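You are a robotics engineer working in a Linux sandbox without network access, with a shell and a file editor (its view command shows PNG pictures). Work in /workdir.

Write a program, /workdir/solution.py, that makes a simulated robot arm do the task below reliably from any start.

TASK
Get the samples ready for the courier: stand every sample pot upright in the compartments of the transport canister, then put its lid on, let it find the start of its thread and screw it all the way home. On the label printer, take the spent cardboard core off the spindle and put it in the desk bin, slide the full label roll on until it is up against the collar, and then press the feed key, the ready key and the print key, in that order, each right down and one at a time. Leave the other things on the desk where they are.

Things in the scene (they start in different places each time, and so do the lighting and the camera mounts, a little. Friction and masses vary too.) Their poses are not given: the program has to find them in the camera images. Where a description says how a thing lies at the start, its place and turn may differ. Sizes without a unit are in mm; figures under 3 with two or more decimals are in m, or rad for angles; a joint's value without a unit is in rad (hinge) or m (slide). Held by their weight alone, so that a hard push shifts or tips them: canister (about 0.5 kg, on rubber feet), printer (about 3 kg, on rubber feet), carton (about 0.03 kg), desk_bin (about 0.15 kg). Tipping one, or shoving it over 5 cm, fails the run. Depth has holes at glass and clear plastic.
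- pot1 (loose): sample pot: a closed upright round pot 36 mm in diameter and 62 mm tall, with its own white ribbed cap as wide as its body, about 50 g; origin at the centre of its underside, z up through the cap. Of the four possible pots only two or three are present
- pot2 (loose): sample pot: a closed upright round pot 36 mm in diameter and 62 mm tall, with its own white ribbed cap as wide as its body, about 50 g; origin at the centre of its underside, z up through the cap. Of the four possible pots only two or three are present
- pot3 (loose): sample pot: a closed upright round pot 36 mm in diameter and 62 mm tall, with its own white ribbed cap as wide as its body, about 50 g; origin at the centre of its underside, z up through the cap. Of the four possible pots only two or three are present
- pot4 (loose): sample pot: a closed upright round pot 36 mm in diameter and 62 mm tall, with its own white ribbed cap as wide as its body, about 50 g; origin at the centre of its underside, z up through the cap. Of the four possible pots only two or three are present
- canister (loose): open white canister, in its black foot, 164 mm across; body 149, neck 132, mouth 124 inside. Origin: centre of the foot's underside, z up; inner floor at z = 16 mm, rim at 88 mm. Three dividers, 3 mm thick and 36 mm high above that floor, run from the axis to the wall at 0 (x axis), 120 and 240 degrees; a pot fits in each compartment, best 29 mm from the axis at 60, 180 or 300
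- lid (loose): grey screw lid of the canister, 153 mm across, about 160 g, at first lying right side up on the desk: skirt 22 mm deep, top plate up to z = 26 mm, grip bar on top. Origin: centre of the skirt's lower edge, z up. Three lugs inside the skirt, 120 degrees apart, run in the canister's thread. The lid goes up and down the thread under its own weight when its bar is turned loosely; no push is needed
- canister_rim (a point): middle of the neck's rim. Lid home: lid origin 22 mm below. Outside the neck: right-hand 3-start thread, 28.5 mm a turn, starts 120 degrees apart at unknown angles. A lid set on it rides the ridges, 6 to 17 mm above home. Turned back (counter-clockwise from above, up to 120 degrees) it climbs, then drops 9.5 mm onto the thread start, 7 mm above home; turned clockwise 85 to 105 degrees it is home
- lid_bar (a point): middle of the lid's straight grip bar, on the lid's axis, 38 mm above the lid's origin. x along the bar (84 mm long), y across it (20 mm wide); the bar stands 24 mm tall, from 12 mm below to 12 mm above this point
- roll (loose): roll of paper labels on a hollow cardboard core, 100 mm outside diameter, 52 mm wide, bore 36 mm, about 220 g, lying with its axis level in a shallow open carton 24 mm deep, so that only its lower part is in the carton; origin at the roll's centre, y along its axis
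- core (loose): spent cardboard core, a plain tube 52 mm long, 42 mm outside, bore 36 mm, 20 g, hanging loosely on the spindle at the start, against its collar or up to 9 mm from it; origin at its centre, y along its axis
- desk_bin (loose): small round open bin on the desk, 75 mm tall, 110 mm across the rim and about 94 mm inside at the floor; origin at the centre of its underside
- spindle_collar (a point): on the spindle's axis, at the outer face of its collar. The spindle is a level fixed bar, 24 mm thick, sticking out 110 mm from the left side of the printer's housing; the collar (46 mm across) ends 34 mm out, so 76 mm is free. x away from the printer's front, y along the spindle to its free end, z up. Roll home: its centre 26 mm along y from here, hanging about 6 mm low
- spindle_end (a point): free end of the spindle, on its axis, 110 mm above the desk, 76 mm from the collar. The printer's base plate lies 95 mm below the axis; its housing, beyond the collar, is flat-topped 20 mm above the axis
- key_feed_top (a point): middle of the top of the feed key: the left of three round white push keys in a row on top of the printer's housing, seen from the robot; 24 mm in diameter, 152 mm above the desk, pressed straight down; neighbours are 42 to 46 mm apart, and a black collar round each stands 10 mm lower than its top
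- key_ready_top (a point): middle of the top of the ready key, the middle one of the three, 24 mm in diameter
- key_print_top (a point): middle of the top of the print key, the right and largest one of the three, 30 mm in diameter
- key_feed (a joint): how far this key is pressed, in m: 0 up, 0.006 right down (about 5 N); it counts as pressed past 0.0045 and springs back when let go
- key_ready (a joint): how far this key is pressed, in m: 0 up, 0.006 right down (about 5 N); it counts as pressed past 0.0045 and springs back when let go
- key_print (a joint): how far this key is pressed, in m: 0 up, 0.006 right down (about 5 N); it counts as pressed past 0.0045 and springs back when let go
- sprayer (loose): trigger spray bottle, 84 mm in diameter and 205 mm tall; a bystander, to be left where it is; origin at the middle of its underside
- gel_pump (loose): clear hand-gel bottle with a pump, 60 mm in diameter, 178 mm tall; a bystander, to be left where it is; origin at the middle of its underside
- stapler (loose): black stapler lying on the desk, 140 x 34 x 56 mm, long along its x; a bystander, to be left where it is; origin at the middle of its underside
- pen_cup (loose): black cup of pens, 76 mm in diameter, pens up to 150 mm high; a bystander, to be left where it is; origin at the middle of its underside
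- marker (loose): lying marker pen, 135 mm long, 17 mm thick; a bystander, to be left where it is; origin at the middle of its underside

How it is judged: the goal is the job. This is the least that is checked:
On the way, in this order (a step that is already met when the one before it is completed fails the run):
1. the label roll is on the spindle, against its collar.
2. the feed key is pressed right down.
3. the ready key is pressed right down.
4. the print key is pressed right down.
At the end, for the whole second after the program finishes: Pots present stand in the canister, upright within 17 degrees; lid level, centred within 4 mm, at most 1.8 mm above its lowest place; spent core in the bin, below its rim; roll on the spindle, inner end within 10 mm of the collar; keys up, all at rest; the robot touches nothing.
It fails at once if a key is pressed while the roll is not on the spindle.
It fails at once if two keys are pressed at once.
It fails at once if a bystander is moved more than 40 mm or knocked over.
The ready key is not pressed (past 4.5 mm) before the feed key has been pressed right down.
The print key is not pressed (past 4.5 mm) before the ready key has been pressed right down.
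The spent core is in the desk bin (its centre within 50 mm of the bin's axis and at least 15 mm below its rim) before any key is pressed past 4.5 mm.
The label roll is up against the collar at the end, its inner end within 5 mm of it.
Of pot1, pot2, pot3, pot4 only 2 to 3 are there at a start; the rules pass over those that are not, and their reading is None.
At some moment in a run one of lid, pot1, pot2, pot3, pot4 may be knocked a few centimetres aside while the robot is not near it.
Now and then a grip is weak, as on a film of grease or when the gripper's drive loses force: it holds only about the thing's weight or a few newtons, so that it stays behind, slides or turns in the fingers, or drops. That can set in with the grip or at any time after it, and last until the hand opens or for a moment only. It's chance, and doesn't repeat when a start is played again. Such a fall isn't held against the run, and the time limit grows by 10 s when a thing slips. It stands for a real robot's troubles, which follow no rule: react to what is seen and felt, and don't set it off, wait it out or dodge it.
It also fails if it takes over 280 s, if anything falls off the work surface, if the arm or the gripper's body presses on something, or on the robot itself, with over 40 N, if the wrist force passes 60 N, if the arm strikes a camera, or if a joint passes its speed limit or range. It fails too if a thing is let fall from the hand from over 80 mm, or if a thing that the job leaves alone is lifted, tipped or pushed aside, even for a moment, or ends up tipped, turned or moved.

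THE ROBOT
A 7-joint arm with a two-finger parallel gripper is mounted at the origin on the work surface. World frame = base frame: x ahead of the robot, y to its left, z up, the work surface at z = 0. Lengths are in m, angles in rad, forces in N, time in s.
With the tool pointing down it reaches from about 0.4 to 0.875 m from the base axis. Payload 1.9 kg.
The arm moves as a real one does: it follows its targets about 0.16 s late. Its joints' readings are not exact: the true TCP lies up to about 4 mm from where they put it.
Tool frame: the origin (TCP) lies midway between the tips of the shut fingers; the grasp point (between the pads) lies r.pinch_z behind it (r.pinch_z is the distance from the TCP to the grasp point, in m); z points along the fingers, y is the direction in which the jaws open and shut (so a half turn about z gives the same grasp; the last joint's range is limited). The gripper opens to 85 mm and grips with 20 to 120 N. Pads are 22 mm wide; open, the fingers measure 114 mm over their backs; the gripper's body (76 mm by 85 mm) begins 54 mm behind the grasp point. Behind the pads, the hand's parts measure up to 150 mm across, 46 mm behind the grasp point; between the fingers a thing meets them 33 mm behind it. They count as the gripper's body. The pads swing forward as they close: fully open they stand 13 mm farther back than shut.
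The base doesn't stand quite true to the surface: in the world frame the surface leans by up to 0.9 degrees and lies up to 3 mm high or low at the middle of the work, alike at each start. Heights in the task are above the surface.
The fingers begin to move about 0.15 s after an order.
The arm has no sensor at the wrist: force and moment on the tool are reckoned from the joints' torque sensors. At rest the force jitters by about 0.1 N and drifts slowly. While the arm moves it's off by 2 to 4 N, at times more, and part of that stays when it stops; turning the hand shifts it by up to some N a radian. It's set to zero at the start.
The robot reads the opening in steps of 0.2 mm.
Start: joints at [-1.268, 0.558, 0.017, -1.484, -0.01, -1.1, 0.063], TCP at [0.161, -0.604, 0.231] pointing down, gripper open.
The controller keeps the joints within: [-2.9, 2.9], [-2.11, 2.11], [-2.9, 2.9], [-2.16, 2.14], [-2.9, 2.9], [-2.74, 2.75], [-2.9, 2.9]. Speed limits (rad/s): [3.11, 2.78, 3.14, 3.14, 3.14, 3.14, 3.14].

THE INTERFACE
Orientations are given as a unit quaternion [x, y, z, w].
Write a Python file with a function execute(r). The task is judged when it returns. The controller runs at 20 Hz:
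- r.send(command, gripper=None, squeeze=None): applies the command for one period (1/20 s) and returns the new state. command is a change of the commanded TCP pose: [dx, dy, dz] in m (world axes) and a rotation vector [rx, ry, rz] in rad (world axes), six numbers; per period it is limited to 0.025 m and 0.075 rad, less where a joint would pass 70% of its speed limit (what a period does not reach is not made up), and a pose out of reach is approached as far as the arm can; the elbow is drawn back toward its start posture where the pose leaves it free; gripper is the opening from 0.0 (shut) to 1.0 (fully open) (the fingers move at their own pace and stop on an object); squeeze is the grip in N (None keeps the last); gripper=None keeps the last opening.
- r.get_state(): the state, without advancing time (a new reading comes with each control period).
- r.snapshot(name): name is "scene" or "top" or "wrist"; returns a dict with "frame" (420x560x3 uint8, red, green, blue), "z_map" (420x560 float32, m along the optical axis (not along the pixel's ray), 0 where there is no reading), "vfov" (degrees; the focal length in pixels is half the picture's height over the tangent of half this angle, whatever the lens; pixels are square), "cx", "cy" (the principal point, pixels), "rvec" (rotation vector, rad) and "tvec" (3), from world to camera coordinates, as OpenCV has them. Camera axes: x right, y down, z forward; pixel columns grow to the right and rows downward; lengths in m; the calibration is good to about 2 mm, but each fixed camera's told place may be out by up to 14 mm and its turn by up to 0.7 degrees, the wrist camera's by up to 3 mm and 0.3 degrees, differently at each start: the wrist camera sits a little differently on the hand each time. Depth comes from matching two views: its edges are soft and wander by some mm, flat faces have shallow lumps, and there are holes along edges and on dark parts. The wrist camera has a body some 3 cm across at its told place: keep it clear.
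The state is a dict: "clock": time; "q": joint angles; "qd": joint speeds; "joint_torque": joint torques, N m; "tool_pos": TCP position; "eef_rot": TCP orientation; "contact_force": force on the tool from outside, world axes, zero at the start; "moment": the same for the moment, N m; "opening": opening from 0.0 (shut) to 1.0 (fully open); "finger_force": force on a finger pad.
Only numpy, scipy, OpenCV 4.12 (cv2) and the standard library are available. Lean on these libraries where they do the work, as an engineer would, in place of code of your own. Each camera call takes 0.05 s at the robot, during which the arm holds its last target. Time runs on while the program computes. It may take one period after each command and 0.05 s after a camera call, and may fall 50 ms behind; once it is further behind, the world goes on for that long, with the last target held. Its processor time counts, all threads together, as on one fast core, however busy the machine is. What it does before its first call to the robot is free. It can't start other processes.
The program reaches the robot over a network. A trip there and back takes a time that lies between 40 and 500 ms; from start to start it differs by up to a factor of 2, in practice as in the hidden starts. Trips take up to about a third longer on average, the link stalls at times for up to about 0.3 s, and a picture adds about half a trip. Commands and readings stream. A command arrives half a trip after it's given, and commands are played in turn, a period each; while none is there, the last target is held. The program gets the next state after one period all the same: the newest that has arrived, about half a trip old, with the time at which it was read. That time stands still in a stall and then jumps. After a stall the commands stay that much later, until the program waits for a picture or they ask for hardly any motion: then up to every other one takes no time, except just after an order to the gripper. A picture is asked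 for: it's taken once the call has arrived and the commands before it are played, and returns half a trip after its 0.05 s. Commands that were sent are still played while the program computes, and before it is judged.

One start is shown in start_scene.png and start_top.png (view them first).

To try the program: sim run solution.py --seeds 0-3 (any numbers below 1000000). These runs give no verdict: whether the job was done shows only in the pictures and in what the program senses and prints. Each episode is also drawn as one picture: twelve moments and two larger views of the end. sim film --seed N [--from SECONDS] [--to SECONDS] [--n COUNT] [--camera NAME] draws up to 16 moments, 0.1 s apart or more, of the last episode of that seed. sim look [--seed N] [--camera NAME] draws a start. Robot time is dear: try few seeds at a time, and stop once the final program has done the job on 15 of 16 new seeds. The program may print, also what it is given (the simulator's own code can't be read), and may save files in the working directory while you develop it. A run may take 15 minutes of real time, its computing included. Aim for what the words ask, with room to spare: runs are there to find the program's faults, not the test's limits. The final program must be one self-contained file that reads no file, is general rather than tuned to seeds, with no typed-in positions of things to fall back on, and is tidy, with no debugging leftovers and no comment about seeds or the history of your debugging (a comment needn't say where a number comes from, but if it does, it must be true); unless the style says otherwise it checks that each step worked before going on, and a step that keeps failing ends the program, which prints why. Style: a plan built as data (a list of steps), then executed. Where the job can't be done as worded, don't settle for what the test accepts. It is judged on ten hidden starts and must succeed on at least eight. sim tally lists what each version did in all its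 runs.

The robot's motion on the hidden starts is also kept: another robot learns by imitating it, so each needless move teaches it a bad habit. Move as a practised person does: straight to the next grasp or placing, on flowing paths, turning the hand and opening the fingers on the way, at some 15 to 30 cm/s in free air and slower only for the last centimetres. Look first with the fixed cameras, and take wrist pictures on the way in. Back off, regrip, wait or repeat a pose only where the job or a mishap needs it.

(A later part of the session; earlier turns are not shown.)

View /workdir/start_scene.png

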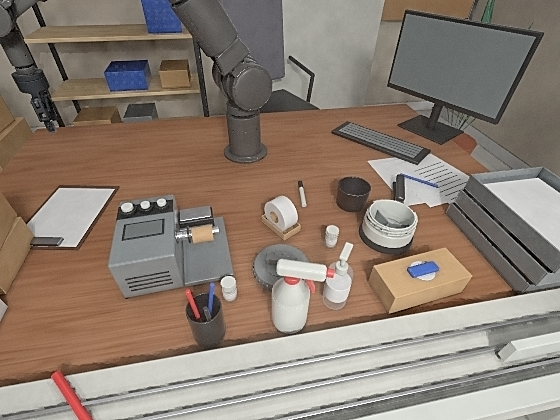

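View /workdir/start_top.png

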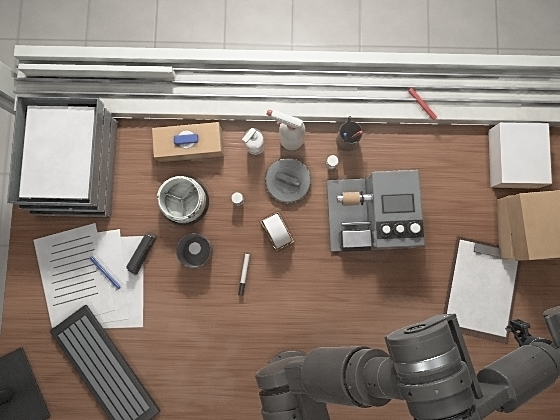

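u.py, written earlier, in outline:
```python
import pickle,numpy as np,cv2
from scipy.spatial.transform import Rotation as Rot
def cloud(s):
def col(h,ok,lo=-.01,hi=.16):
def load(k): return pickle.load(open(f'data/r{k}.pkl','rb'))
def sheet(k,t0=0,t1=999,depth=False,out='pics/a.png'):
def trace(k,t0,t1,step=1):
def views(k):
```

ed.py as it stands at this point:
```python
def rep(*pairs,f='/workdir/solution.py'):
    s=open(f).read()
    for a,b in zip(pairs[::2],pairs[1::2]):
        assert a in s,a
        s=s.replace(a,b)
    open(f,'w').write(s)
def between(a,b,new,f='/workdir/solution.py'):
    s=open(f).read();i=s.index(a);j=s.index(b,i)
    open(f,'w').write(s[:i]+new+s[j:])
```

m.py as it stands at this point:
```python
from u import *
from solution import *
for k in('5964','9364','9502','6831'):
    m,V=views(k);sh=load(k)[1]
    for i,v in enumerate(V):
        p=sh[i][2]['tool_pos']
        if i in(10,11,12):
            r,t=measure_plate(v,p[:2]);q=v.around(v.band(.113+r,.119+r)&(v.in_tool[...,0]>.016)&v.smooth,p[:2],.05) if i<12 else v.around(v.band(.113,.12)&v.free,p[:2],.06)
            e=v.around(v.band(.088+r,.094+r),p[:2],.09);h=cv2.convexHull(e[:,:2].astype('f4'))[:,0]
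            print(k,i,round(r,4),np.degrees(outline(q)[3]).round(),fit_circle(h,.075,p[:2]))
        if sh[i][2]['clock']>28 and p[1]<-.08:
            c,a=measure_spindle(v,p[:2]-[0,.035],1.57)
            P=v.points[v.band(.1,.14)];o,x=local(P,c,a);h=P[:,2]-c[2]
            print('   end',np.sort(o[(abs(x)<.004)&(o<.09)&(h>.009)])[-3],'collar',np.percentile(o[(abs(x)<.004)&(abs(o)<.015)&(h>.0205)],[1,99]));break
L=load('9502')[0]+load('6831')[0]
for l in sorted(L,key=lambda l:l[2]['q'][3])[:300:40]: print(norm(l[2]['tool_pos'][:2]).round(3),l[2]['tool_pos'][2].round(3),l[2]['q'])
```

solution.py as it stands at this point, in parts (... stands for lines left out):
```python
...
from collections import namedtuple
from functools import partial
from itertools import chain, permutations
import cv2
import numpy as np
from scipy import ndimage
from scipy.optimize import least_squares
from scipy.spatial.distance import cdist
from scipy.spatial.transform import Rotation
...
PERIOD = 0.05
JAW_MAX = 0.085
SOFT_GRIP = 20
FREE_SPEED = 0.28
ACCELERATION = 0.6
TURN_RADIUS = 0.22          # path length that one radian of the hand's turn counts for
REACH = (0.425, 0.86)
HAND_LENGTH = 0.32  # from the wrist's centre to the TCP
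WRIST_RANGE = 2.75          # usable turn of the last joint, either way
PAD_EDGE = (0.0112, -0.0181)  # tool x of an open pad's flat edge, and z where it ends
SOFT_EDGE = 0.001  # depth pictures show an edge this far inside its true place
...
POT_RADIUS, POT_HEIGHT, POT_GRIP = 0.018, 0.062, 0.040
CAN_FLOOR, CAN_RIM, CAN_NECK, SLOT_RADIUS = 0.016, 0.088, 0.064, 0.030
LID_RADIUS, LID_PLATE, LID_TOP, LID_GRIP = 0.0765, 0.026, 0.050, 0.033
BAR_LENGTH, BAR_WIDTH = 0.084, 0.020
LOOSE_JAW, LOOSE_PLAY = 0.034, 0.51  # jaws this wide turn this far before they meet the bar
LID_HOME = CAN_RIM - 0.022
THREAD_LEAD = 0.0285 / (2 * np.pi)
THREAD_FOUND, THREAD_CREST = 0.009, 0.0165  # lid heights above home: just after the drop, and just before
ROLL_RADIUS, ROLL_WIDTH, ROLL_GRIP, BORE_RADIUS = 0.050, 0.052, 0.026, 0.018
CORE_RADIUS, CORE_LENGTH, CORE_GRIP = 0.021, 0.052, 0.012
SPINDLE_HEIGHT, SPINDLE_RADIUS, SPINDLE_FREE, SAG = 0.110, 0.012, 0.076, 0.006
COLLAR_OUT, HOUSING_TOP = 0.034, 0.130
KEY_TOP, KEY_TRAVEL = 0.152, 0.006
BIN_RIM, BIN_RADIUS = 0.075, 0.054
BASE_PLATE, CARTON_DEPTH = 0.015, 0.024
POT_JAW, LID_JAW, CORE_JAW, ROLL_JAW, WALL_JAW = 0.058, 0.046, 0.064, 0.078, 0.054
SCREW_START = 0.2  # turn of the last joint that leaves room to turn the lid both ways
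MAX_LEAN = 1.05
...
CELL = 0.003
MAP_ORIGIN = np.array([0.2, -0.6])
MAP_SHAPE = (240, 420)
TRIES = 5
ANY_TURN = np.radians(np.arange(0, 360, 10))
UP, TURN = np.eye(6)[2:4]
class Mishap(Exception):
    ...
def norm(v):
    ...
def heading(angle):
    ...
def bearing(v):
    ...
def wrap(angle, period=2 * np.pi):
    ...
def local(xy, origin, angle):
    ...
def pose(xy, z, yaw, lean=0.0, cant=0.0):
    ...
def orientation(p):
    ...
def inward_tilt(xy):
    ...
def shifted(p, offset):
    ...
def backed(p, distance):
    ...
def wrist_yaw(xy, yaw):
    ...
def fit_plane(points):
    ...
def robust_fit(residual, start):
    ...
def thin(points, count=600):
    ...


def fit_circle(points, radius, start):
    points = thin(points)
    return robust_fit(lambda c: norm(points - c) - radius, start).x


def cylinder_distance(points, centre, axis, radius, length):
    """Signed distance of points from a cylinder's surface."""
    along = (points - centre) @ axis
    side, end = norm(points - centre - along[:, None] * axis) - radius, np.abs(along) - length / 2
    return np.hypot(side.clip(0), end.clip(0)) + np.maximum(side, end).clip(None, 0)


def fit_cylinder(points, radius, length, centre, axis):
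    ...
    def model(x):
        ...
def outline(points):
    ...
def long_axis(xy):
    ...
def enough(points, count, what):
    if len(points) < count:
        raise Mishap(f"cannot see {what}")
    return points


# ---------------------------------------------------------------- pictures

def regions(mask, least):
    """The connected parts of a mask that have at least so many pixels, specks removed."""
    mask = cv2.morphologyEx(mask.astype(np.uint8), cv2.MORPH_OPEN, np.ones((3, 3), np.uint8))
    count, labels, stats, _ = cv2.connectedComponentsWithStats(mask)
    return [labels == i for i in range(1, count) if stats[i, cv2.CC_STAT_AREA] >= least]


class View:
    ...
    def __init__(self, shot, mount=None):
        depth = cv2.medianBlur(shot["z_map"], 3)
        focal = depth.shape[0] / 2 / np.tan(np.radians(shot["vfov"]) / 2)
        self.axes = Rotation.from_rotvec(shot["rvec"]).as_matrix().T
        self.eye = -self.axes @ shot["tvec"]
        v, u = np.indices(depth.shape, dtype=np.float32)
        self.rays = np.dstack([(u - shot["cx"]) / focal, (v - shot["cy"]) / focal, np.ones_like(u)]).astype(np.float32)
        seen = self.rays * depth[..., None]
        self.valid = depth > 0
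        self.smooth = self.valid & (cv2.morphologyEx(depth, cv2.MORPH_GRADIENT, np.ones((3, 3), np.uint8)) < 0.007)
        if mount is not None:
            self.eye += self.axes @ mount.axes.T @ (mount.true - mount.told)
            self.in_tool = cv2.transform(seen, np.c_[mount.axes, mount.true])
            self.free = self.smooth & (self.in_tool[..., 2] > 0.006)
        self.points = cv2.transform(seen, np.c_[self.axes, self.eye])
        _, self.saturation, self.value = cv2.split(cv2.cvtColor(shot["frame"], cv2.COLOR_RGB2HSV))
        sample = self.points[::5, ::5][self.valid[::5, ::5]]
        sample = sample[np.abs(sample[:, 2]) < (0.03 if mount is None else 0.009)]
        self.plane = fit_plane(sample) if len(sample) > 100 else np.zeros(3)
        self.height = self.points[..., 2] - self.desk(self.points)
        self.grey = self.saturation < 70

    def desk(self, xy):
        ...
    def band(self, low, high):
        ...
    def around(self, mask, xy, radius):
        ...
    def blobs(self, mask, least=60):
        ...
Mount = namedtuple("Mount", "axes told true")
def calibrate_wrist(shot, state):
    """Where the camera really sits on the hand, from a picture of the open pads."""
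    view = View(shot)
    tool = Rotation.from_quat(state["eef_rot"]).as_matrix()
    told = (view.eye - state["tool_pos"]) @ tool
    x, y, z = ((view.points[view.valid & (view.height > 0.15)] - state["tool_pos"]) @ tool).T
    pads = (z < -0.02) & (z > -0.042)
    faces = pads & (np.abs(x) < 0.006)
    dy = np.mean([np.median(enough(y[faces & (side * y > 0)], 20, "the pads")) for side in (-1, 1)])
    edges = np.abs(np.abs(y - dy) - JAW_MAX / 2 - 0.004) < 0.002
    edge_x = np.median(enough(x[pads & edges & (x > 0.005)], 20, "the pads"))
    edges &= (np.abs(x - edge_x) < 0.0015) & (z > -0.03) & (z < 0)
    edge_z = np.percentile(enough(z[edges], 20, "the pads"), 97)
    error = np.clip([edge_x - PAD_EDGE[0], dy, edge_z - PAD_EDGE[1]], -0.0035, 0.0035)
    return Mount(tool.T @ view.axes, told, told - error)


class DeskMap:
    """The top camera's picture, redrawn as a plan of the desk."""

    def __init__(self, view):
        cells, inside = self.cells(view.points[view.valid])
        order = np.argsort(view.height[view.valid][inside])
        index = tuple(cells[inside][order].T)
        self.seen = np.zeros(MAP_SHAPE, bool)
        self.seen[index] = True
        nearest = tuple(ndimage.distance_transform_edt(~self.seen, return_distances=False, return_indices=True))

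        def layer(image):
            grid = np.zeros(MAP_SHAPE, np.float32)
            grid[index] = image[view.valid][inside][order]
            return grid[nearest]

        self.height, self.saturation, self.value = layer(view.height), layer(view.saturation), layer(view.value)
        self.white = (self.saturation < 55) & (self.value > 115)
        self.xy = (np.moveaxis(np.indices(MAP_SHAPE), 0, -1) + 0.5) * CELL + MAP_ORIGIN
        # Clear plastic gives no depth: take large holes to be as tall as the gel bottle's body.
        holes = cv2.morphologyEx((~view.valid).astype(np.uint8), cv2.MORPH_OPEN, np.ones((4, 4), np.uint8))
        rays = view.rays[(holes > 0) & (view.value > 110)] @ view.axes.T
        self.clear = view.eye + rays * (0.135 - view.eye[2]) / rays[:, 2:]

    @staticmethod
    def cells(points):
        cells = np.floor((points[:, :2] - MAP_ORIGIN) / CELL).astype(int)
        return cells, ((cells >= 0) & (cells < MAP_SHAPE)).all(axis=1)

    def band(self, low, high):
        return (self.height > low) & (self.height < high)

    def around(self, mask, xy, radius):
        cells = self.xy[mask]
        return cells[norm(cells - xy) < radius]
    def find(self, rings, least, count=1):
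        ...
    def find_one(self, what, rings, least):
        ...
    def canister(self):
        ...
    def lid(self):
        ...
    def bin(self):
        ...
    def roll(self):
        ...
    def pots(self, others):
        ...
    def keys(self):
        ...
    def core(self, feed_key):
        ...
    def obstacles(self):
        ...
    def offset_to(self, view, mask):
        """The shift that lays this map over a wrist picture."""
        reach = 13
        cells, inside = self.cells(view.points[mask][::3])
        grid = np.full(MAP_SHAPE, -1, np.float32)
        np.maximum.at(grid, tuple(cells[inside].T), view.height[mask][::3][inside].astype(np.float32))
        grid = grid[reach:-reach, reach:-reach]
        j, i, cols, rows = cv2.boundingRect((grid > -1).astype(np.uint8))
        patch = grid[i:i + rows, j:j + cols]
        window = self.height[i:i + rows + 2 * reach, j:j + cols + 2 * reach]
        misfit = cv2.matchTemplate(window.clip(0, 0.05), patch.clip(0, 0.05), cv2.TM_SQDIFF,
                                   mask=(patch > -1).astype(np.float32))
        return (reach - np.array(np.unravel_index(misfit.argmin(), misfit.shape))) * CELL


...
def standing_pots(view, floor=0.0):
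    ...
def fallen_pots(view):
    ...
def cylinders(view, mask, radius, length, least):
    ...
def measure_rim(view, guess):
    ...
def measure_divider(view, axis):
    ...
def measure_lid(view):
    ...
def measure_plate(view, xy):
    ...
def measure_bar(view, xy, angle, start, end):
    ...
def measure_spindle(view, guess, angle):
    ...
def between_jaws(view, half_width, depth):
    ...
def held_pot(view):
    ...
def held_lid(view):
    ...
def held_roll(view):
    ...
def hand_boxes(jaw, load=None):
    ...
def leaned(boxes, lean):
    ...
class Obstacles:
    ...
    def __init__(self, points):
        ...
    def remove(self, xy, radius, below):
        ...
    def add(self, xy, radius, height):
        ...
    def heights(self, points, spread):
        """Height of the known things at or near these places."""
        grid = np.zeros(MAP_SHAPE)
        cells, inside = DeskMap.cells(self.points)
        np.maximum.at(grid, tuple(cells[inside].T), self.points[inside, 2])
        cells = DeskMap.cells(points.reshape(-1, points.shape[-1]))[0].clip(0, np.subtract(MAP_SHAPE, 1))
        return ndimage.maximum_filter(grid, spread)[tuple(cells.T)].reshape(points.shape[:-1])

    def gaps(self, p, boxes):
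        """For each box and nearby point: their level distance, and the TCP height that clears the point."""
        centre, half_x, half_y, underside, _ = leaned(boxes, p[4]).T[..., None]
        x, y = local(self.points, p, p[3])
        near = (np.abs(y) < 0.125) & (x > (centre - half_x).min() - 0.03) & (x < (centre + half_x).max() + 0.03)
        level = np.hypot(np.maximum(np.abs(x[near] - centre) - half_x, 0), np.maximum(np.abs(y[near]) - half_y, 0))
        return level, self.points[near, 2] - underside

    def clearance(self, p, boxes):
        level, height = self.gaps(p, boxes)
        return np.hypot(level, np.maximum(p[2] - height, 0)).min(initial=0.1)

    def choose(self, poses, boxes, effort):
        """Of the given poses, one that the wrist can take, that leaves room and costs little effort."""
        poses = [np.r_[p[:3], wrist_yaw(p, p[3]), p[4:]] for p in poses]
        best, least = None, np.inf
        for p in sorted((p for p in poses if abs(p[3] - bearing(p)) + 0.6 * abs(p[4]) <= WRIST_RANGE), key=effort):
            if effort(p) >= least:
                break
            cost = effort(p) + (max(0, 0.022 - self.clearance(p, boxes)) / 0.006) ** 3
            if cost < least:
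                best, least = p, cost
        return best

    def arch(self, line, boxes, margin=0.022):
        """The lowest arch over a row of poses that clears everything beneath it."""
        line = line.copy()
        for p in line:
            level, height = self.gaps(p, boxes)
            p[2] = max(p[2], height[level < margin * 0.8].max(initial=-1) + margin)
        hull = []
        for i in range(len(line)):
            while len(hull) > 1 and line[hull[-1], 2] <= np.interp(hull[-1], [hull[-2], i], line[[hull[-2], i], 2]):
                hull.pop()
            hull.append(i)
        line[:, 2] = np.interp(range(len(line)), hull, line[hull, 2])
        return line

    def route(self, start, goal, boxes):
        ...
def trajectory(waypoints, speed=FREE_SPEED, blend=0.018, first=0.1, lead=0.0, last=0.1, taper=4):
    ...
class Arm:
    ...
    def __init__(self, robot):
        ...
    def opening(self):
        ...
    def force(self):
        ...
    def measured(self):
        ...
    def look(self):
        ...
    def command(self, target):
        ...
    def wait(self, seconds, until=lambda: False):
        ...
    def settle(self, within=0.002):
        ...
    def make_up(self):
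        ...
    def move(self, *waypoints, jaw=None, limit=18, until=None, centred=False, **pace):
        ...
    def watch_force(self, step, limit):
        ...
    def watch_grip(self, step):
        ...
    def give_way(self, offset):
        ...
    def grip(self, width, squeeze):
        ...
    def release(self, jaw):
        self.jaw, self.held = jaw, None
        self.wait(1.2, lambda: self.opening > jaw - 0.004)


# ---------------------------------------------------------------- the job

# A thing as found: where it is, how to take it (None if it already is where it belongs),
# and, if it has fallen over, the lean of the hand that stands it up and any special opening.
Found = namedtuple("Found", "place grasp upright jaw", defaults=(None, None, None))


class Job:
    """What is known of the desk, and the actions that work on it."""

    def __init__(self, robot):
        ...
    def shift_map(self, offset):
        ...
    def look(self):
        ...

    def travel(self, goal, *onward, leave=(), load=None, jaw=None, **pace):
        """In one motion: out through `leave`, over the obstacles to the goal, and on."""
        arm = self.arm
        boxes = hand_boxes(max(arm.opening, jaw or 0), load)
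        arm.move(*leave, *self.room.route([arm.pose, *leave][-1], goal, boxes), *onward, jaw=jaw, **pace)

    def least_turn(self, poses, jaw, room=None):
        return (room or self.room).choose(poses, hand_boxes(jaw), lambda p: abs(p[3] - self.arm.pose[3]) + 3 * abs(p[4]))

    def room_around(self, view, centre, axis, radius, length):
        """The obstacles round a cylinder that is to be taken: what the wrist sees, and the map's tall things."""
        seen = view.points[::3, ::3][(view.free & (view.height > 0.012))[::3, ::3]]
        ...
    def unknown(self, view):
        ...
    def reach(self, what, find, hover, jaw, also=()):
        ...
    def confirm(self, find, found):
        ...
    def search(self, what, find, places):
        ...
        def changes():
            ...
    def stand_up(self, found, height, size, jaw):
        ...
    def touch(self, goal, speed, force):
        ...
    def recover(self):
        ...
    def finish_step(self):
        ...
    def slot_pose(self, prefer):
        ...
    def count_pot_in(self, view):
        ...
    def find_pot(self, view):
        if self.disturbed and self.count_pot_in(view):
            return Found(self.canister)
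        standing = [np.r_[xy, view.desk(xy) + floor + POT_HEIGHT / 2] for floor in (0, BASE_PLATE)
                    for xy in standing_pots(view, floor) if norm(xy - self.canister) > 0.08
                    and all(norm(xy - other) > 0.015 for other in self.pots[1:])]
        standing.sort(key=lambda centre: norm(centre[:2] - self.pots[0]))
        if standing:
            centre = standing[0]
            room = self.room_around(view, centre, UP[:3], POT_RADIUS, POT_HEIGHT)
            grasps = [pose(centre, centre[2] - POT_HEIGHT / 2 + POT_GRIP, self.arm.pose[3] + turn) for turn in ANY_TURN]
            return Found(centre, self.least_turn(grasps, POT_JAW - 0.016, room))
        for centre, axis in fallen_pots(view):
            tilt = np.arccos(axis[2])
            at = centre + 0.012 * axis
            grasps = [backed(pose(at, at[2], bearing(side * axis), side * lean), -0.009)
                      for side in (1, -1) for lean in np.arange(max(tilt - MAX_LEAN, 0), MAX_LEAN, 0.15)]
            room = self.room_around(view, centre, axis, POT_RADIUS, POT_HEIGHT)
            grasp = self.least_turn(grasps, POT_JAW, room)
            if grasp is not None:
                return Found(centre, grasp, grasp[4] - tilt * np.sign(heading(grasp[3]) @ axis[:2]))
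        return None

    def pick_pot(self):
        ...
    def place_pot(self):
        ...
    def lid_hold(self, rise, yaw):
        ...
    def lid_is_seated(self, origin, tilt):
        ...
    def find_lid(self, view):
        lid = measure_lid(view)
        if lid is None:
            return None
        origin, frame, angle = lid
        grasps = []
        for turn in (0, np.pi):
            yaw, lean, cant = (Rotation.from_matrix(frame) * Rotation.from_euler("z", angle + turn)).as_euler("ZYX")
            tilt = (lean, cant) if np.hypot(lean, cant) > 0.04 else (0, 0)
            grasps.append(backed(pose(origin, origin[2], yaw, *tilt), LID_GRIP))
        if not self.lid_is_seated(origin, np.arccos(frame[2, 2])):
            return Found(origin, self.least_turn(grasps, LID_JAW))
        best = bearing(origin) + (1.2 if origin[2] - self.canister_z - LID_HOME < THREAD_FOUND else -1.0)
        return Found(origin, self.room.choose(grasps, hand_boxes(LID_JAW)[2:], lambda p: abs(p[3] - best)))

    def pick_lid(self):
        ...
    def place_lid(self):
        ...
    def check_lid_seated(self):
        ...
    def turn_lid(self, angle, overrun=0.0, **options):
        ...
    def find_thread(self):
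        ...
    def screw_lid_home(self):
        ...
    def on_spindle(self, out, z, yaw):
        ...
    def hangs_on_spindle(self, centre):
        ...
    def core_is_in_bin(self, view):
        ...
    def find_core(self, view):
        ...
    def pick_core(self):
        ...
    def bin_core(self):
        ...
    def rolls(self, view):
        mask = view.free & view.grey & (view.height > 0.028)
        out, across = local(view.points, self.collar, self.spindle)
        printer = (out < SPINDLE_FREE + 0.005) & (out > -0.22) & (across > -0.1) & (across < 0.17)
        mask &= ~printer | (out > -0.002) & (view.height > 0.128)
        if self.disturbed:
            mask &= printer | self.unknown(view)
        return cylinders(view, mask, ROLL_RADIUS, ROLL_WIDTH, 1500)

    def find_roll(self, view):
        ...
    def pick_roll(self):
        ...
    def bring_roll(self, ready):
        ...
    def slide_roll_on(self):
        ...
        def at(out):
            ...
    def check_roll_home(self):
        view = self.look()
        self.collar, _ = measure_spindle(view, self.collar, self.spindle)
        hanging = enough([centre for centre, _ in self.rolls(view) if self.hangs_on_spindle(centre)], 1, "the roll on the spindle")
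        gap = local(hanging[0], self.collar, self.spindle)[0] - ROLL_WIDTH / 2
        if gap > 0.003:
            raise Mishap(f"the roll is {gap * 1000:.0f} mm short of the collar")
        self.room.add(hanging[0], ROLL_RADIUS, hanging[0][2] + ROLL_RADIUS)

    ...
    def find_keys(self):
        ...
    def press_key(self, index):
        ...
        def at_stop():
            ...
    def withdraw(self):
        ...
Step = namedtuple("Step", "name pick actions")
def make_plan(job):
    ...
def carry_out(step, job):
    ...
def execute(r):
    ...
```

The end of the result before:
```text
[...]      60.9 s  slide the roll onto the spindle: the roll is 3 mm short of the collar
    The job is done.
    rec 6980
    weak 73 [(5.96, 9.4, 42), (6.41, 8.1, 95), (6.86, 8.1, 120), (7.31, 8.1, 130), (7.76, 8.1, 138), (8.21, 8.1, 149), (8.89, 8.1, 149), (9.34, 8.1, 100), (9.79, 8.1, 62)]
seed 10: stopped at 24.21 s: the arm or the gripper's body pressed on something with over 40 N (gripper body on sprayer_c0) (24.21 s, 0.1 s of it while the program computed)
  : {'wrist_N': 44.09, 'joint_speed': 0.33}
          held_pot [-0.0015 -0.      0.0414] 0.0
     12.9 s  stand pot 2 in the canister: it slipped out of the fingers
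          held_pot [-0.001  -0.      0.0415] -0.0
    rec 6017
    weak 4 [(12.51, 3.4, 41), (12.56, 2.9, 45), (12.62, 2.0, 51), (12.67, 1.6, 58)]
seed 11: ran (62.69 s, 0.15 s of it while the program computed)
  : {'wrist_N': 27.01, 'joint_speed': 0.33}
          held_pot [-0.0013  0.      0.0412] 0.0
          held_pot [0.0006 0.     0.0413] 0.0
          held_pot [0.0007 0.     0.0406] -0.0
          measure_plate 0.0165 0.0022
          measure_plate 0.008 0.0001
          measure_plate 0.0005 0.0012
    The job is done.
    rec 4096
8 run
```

```bash
cd /workdir; python3 -c "
from u import *
sheet('6017',0,25);sheet('6351',36,50,out='pics/b.png');trace('6017',22.6,25,2);trace('6351',47.5,50,2)
from solution import *
for k in ('2362',):
  v=View(load(k)[1][0][1]);M=DeskMap(v);print(v.plane);cv2.imwrite('pics/c.png',col(M.height,M.seen|True))
"
```

View /workdir/pics/a.png

View /workdir/pics/b.png

```text
22.63 [709.6  75.4 203.1] [-13.2   1.7 -34.6] yaw 10 F [ 1.3 -3.  -0.4] Mz 0.48 g 58 57.9 0
22.73 [714.3  74.6 214.3] [-12.2   1.5 -31.9] yaw 10 F [ 0.5 -2.4 -0.1] Mz 0.30 g 58 57.9 0
22.83 [717.3  74.  219.7] [ -9.7   1.1 -23.8] yaw 10 F [-1.  -2.6 -1.5] Mz 0.09 g 58 57.9 0
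22.93 [719.   73.7 218.3] [ -6.2   0.6 -10.9] yaw 10 F [-1.1 -1.8  0.3] Mz -0.02 g 58 57.9 0
23.03 [719.5  73.6 210.4] [-3.1  0.3  5. ] yaw 10 F [ 0.1 -3.  -0.6] Mz 0.28 g 58 57.9 0
23.13 [719.6  73.6 196.8] [-0.9 -0.1 22.1] yaw 10 F [ 0.7 -2.4 -0. ] Mz 0.29 g 58 57.9 0
23.23 [719.6  73.6 181.9] [-0.6 -0.7 34.5] yaw 10 F [-0.5 -2.7 -0.4] Mz 0.26 g 58 57.9 0
23.33 [719.6  73.6 167.1] [ 4.1 -0.3 40.4] yaw 10 F [ 0.8 -4.9  2.4] Mz 0.45 g 58 57.9 0
23.43 [719.6  73.6 152.2] [ 3.2 -0.3 38.8] yaw 10 F [ 0.7 -3.9  0.4] Mz 0.49 g 58 57.9 0
23.53 [719.6  73.6 137.3] [ 1.6 -0.4 36.4] yaw 10 F [ 0.9 -2.6  0.3] Mz 0.42 g 58 57.9 0
23.63 [719.6  73.6 122.4] [ 0.9 -0.3 35.7] yaw 10 F [ 0.4 -2.8  0.2] Mz 0.32 g 58 57.9 0
23.73 [719.6  73.6 107.5] [ 0.7 -0.3 35.6] yaw 10 F [ 1.4 -3.2 -0.9] Mz 0.52 g 58 57.9 0
23.83 [719.6  73.6  92.6] [ 0.5 -0.3 35.5] yaw 10 F [-0.  -3.5  0.5] Mz 0.34 g 58 57.9 0
23.93 [719.6  73.6  77.7] [ 0.4 -0.3 35.4] yaw 10 F [ 1.2 -3.8  1.8] Mz 0.53 g 58 57.9 0
24.03 [719.6  73.6  63.1] [ 0.3 -0.3 35.1] yaw 10 F [-0.8 -4.4  1.6] Mz 0.30 g 58 57.9 0
24.13 [719.6  73.6  52.3] [ 0.2 -0.3 30.9] yaw 10 F [-1.  -3.1  1. ] Mz 0.29 g 58 57.9 0
47.51 [625.5 132.3 141.6] [-31.4 -58.2   7.8] yaw 2 F [-8.3 -1.7  0.6] Mz -0.99 g 54 54.0 0
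47.61 [632.8 144.  140. ] [-25.2 -48.8   6.3] yaw 2 F [-7.5 -2.2  1.4] Mz -0.80 g 54 54.0 0
47.71 [637.2 150.9 139.1] [-17.8 -37.1   4.2] yaw 1 F [-6.6 -1.6 -0.8] Mz -0.78 g 54 54.0 0
47.80 [638.7 153.3 138.8] [-11.  -25.4   2.2] yaw 1 F [-6.3 -2.6  0.6] Mz -0.55 g 54 54.0 0
47.91 [638.7 153.3 138.8] [ -4.  -14.2   0.3] yaw 0 F [-5.9 -3.6  1.8] Mz -0.37 g 54 54.0 0
48.01 [638.7 153.3 138.8] [-1.  -7.4 -0.4] yaw 0 F [-6.4 -1.6  1.1] Mz -0.66 g 54 54.0 0
48.11 [638.7 153.3 138.8] [ 0.  -3.9  0.3] yaw 0 F [-7.5 -1.6  1.3] Mz -0.83 g 54 54.0 0
48.20 [638.6 153.3 138. ] [ 0.4 -2.   1.9] yaw 0 F [-7.6 -0.6  1.7] Mz -0.97 g 54 54.0 0
48.31 [637.9 153.4 133.4] [ 1.1 -0.4  6.8] yaw 0 F [-8.3 -0.8  1.6] Mz -1.03 g 54 54.0 0
48.41 [637.1 153.5 128.5] [ 1.5  1.  11.6] yaw 0 F [-7.2  0.   2. ] Mz -0.99 g 54 54.0 0
48.50 [636.3 153.6 123.6] [ 1.6  2.  14.8] yaw 0 F [-9.1  1.2  1.7] Mz -1.28 g 54 54.0 0
48.61 [635.6 153.7 118.7] [ 4.8  1.8 16.2] yaw 0 F [-9.1  1.   1.7] Mz -1.38 g 54 54.0 0
48.71 [634.8 153.8 113.7] [ 5.4  0.9 16.2] yaw -0 F [-7.9 -1.4  0.5] Mz -0.91 g 54 54.0 0
48.80 [634.1 153.9 108.8] [ 4.   0.3 15.5] yaw -0 F [-6.5 -1.7  1.5] Mz -0.66 g 54 54.0 0
48.91 [633.3 154.  103.9] [ 3.1 -0.1 14.5] yaw -0 F [-4.5 -2.  -0.1] Mz -0.35 g 54 54.0 0
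49.01 [632.5 154.1  98.9] [ 2.7 -0.2 14.3] yaw -0 F [-6.2 -0.5 -0.2] Mz -0.76 g 54 54.0 0
49.11 [631.8 154.2  94. ] [ 2.4 -0.4 14.2] yaw -0 F [-8.1 -0.1  0.8] Mz -1.08 g 54 54.0 0
49.21 [631.  154.3  89.1] [ 2.3 -0.5 14.1] yaw -0 F [-8.  -2.3  2.4] Mz -0.77 g 54 54.0 0
49.31 [630.3 154.5  84.1] [ 2.2 -0.5 14. ] yaw -0 F [-5.9 -0.4 -0.1] Mz -0.75 g 54 54.0 0
49.41 [629.5 154.6  79.2] [ 2.2 -0.6 14. ] yaw -0 F [-8.4 -1.6 -0.6] Mz -0.95 g 54 54.0 0
49.51 [628.7 154.7  74.3] [ 2.1 -0.6 14. ] yaw -0 F [-7.3 -1.8  4.7] Mz -0.74 g 54 54.0 2
[ 0.0296 -0.0008 -0.0215]
```

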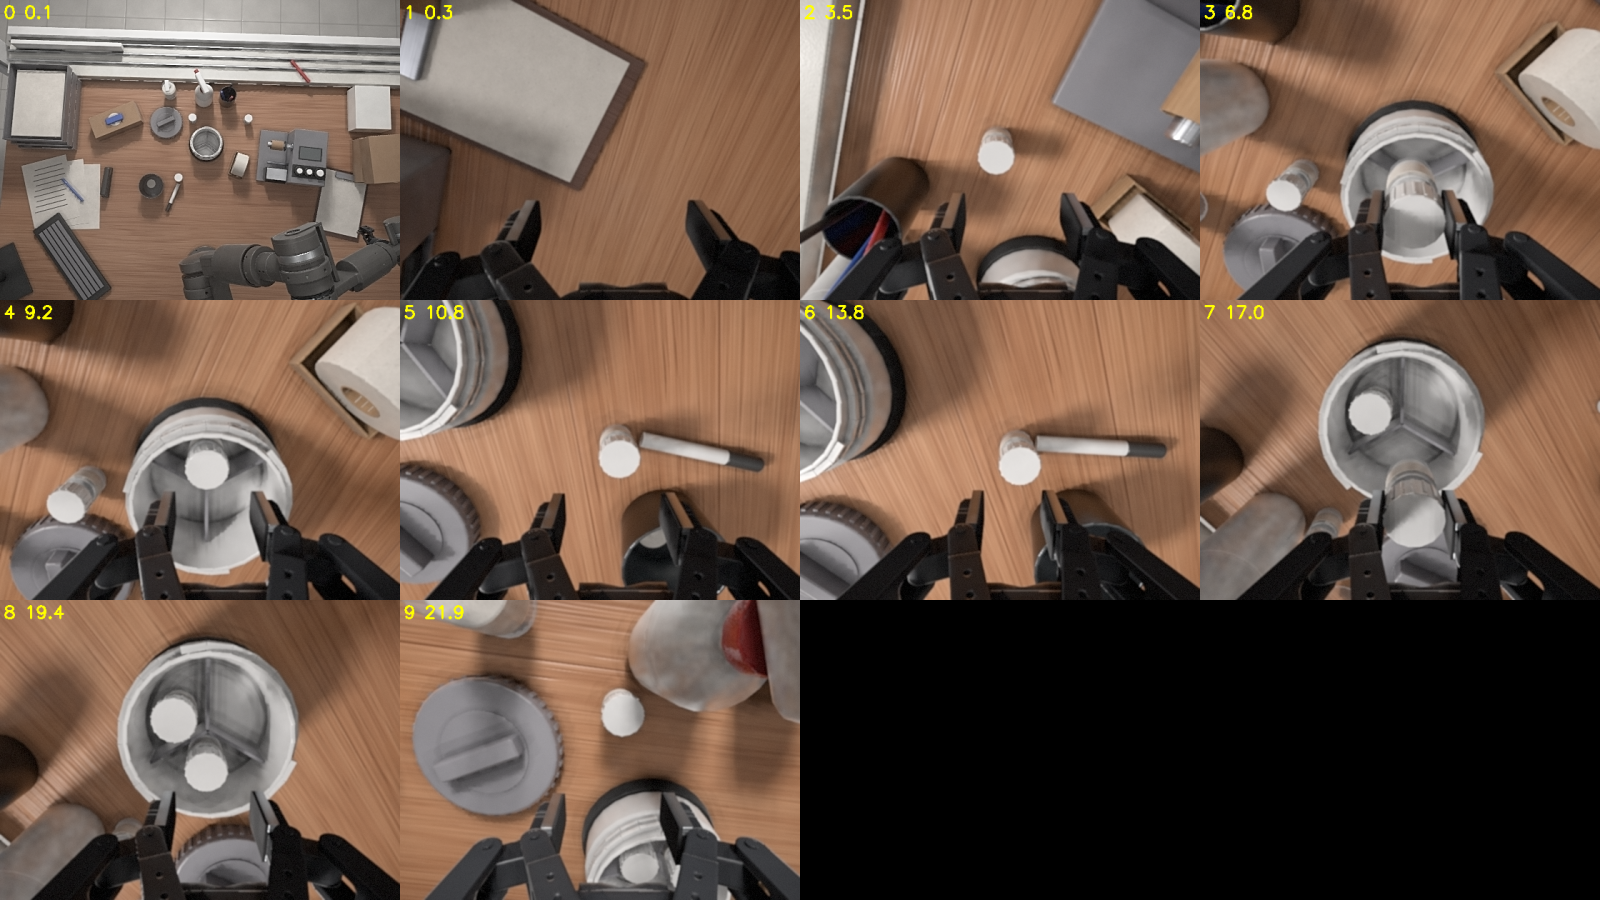

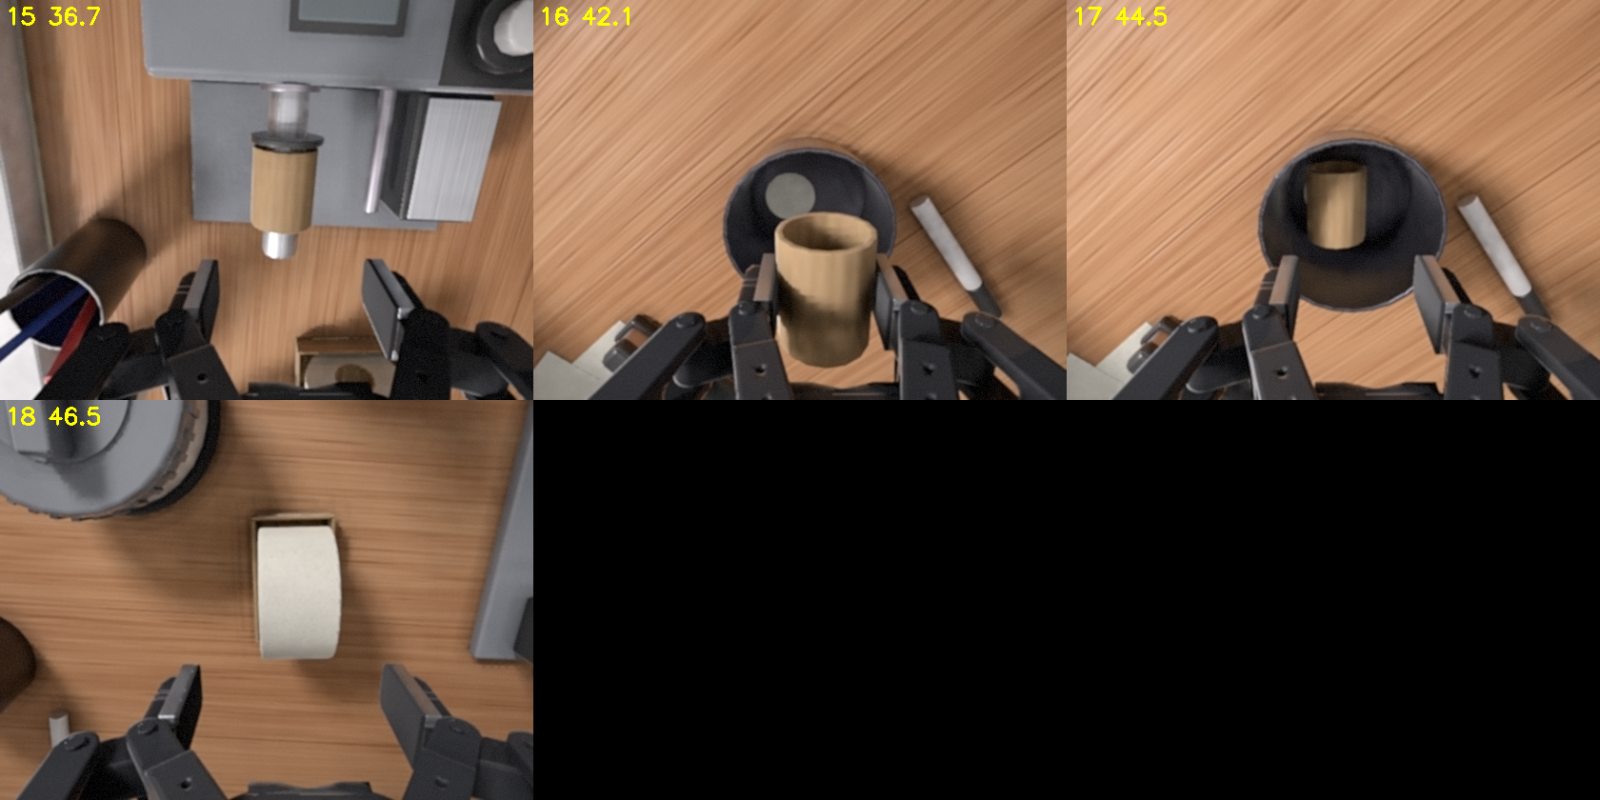

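```bash
cd /workdir; python3 - <<'E'
from ed import *
rep('''        sample = sample[np.abs(sample[:, 2]) < (0.03 if mount is None else 0.009)]
''','''        if mount is None:
            sample = sample[map_cells(sample)[1]]
            sample = sample[np.abs(sample[:, 2] - np.percentile(sample[:, 2], 35)) < 0.014]
        else:
            sample = sample[np.abs(sample[:, 2]) < 0.009]
''',
'''    @staticmethod
    def cells(points):
        cells = np.floor((points[:, :2] - MAP_ORIGIN) / CELL).astype(int)
        return cells, ((cells >= 0) & (cells < MAP_SHAPE)).all(axis=1)

''','',
"def regions(mask, least):",'''def map_cells(points):
    """The map cell of each point, and whether it lies on the map."""
    cells = np.floor((points[:, :2] - MAP_ORIGIN) / CELL).astype(int)
    return cells, ((cells >= 0) & (cells < MAP_SHAPE)).all(axis=1)


def regions(mask, least):''',"self.cells(","map_cells(","DeskMap.cells(","map_cells(",
'''        level = np.hypot(np.maximum(np.abs(x[near] - centre) - half_x, 0), np.maximum(np.abs(y[near]) - half_y, 0))
''','''        level = corner_distance(np.abs(x[near] - centre) - half_x, np.abs(y[near]) - half_y)
''',"np.hypot(level, np.maximum(p[2] - height, 0)).min","corner_distance(level, p[2] - height).min",
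'''    side, end = norm(points - centre - along[:, None] * axis) - radius, np.abs(along) - length / 2
    return np.hypot(side.clip(0), end.clip(0)) + np.maximum(side, end).clip(None, 0)
''','''    return corner_distance(norm(points - centre - along[:, None] * axis) - radius, np.abs(along) - length / 2)
''',"def cylinder_distance(",'''def corner_distance(a, b):
    """Signed distance from a square corner, given those from its two faces."""
    return np.sqrt(np.maximum(a, 0) ** 2 + np.maximum(b, 0) ** 2) + np.minimum(np.maximum(a, b), 0)


def cylinder_distance(''',
"def choose(self, poses, boxes, effort):","def choose(self, poses, boxes, effort, ample=0.024):",
"(max(0, 0.022 - self.clearance(p, boxes)) / 0.006) ** 3","50 * max(0, 1 - self.clearance(p, boxes) / ample) ** 3",
'''        line = line.copy()
        for p in line:
            level, height = self.gaps(p, boxes)
            p[2] = max(p[2], height[level < margin * 0.8].max(initial=-1) + margin)
''','''        line, berth, needed = line.copy(), np.full(len(line), 0.8 * margin), []
        for end in line[[0, -1]]:
            berth = np.minimum(berth, 0.8 * max(self.clearance(end, boxes), 0.008) + 0.2 * norm(line[:, :2] - end[:2]))
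        for p, width in zip(line, berth):
            level, height = self.gaps(p, boxes)
            needed.append(height[level < width].max(initial=-1) + margin)
        line[:, 2] = np.maximum(line[:, 2], np.where(berth < 0.8 * margin, ndimage.maximum_filter1d(needed, 3), needed))
''',
'''        return (room or self.room).choose(poses, hand_boxes(jaw), lambda p: abs(p[3] - self.arm.pose[3]) + 3 * abs(p[4]))
''','''        """The grasp that is closest to the way the hand is held now and has room."""
        room, boxes = room or self.room, hand_boxes(jaw)
        grasp = room.choose(poses, boxes, lambda p: abs(p[3] - self.arm.pose[3]) + 8 * np.sqrt(abs(p[4])), 0.016)
        if grasp is None or room.clearance(grasp, boxes) < 0:
            raise Mishap("there is no room for the hand")
        return grasp
''',
'''            grasps = [pose(centre, centre[2] - POT_HEIGHT / 2 + POT_GRIP, self.arm.pose[3] + turn) for turn in ANY_TURN]
            return Found(centre, self.least_turn(grasps, POT_JAW - 0.016, room))
''','''            grasps = [backed(pose(centre, centre[2] - POT_HEIGHT / 2 + POT_GRIP + 0.012, self.arm.pose[3] + turn, lean), -0.012)
                      for turn in ANY_TURN for lean in (0, -0.3, 0.3, -0.6, 0.6)]
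            grasp = self.least_turn(grasps, POT_JAW, room)
            return Found(centre, grasp, grasp[4] or None)
''',
"# and, if it has fallen over, the lean of the hand that stands it up and any special opening.","# and, if it must first be stood on a free spot, the hand's lean for that and any special opening.",
'''        mask = view.free & view.grey & (view.height > 0.028)
''','''        mask = view.free & view.grey & (view.height > 0.028) & (norm(view.points[..., :2] - self.canister) > 0.084)
''',
"        return cylinders(view, mask, ROLL_RADIUS, ROLL_WIDTH, 1500)","""        else:
            mask &= norm(view.points[..., :2] - self.roll) < 0.085
        return cylinders(view, mask, ROLL_RADIUS, ROLL_WIDTH, 1500)""",
'''            return Found(origin, self.least_turn(grasps, LID_JAW))
''','''            room = self.room_around(view, origin + frame[:, 2] * LID_TOP / 2, frame[:, 2], LID_RADIUS, LID_TOP)
            return Found(origin, self.least_turn(grasps, LID_JAW, room))
''',"def least_turn(self, poses, jaw, room=None)","def least_turn(self, poses, jaw, room)","room, boxes = room or self.room, hand_boxes(jaw)","boxes = hand_boxes(jaw)",
"        if gap > 0.003:","        print('      gap', round(gap, 4))\n        if gap > 0.003:")
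E
cat > m.py <<'E'
from u import *
from solution import *
import glob
for k in('6980','4096','3095','7044','4387'):
    peaks(k);m,V=views(k);sh=load(k)[1]
    c=None
    for i,v in enumerate(V):
        p=sh[i][2]['tool_pos']
        if c is None and sh[i][2]['clock']>28 and p[1]<-.08: c,a=measure_spindle(v,p[:2]-[0,.035],1.57);print(' core view',c,a)
        elif c is not None and abs(p[2]-.197)<.012 and norm(p[:2]-c[:2])<.04:
            c2,a2=measure_spindle(v,c,a);q=v.around(v.band(.14,.16)&v.free,c[:2],.07);o=local(q,c2,a2)[0];print(' check',c2,a2,np.percentile(o,[.5,99.5]),local(p,c2,a2))
for f in glob.glob('data/start*'):
    v=View(pickle.load(open(f,'rb'))['top']);M=DeskMap(v);c=M.canister()[0];r=M.roll()[0];l=M.lid()[0];M.bin();M.core(M.keys()[0]);print(v.plane,len(M.pots([(c,.085),(r,.05),(l,.075)])),end=';')
E
python3 m.py
```

```text
6980 []
 core view [ 0.4694 -0.2822  0.113 ] 1.5393720392157768
 check [ 0.4705 -0.2819  0.1128] 1.5304607310898077 [0.0032 0.0525] (np.float64(0.023795330937619243), np.float64(-0.00027761409015992247))
 check [ 0.4705 -0.2823  0.1128] 1.5402631068427157 [0.0038 0.053 ] (np.float64(0.024943709441525245), np.float64(-0.0017428959778014261))
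 check [ 0.4704 -0.2839  0.1129] 1.5371276777628151 [0.0025 0.052 ] (np.float64(0.027269436767860315), np.float64(1.0845037844593345e-05))
4096 [(27.7, 23), (35.0, 19), (40.0, 30)]
 core view [ 0.5947 -0.3112  0.1109] 1.5582556991612315
 check [ 0.5955 -0.3111  0.1113] 1.5594060721697784 [0.0032 0.0522] (np.float64(0.023382084341579887), np.float64(0.0009387524858046571))
3095 [(13.7, 28), (47.7, 18), (53.7, 20), (55.6, 20)]
 core view [ 0.5202 -0.315   0.1108] 1.5954350470173113
 check [ 0.5209 -0.3149  0.111 ] 1.589894911963273 [0.002  0.0512] (np.float64(0.025107158442202956), np.float64(-0.0001836657757156026))
7044 [(5.5, 21), (28.5, 31)]
 core view [ 0.5204 -0.2248  0.1109] 1.571805202525463
 check [ 0.5208 -0.224   0.1109] 1.5647852937805184 [0.0017 0.0509] (np.float64(0.022914247825714586), np.float64(0.0012576146008001184))
4387 [(32.4, 28), (54.8, 22), (56.7, 19)]
 core view [ 0.5921 -0.214   0.1113] 1.6190109692626813
 check [ 0.5927 -0.2133  0.1113] 1.6185624036658426 [0.0021 0.0512] (np.float64(0.021429686020579233), np.float64(0.0015556905247771165))
[-0.0042  0.0047 -0.0038] 2;[ 0.0092 -0.0031  0.0002] 3;[ 0.0084 -0.0057  0.0032] 3;[-0.0075 -0.0062  0.0049] 3;[-0.0036 -0.0131  0.0105] 2;[-0.0032 -0.0026  0.0046] 2;[-0.003   0.0046  0.0014] 3;[-0.0015 -0.0045 -0.0076] 2;[-0.0001 -0.0058  0.0067] 2;[-0.0055 -0.004  -0.0151] 3;[ 0.0005 -0.0136  0.0091] 2;[ 0.0016 -0.0056  0.0063] 3;[ 0.0044  0.0019 -0.0116] 3;[ 0.0039 -0.003   0.0038] 2;
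```

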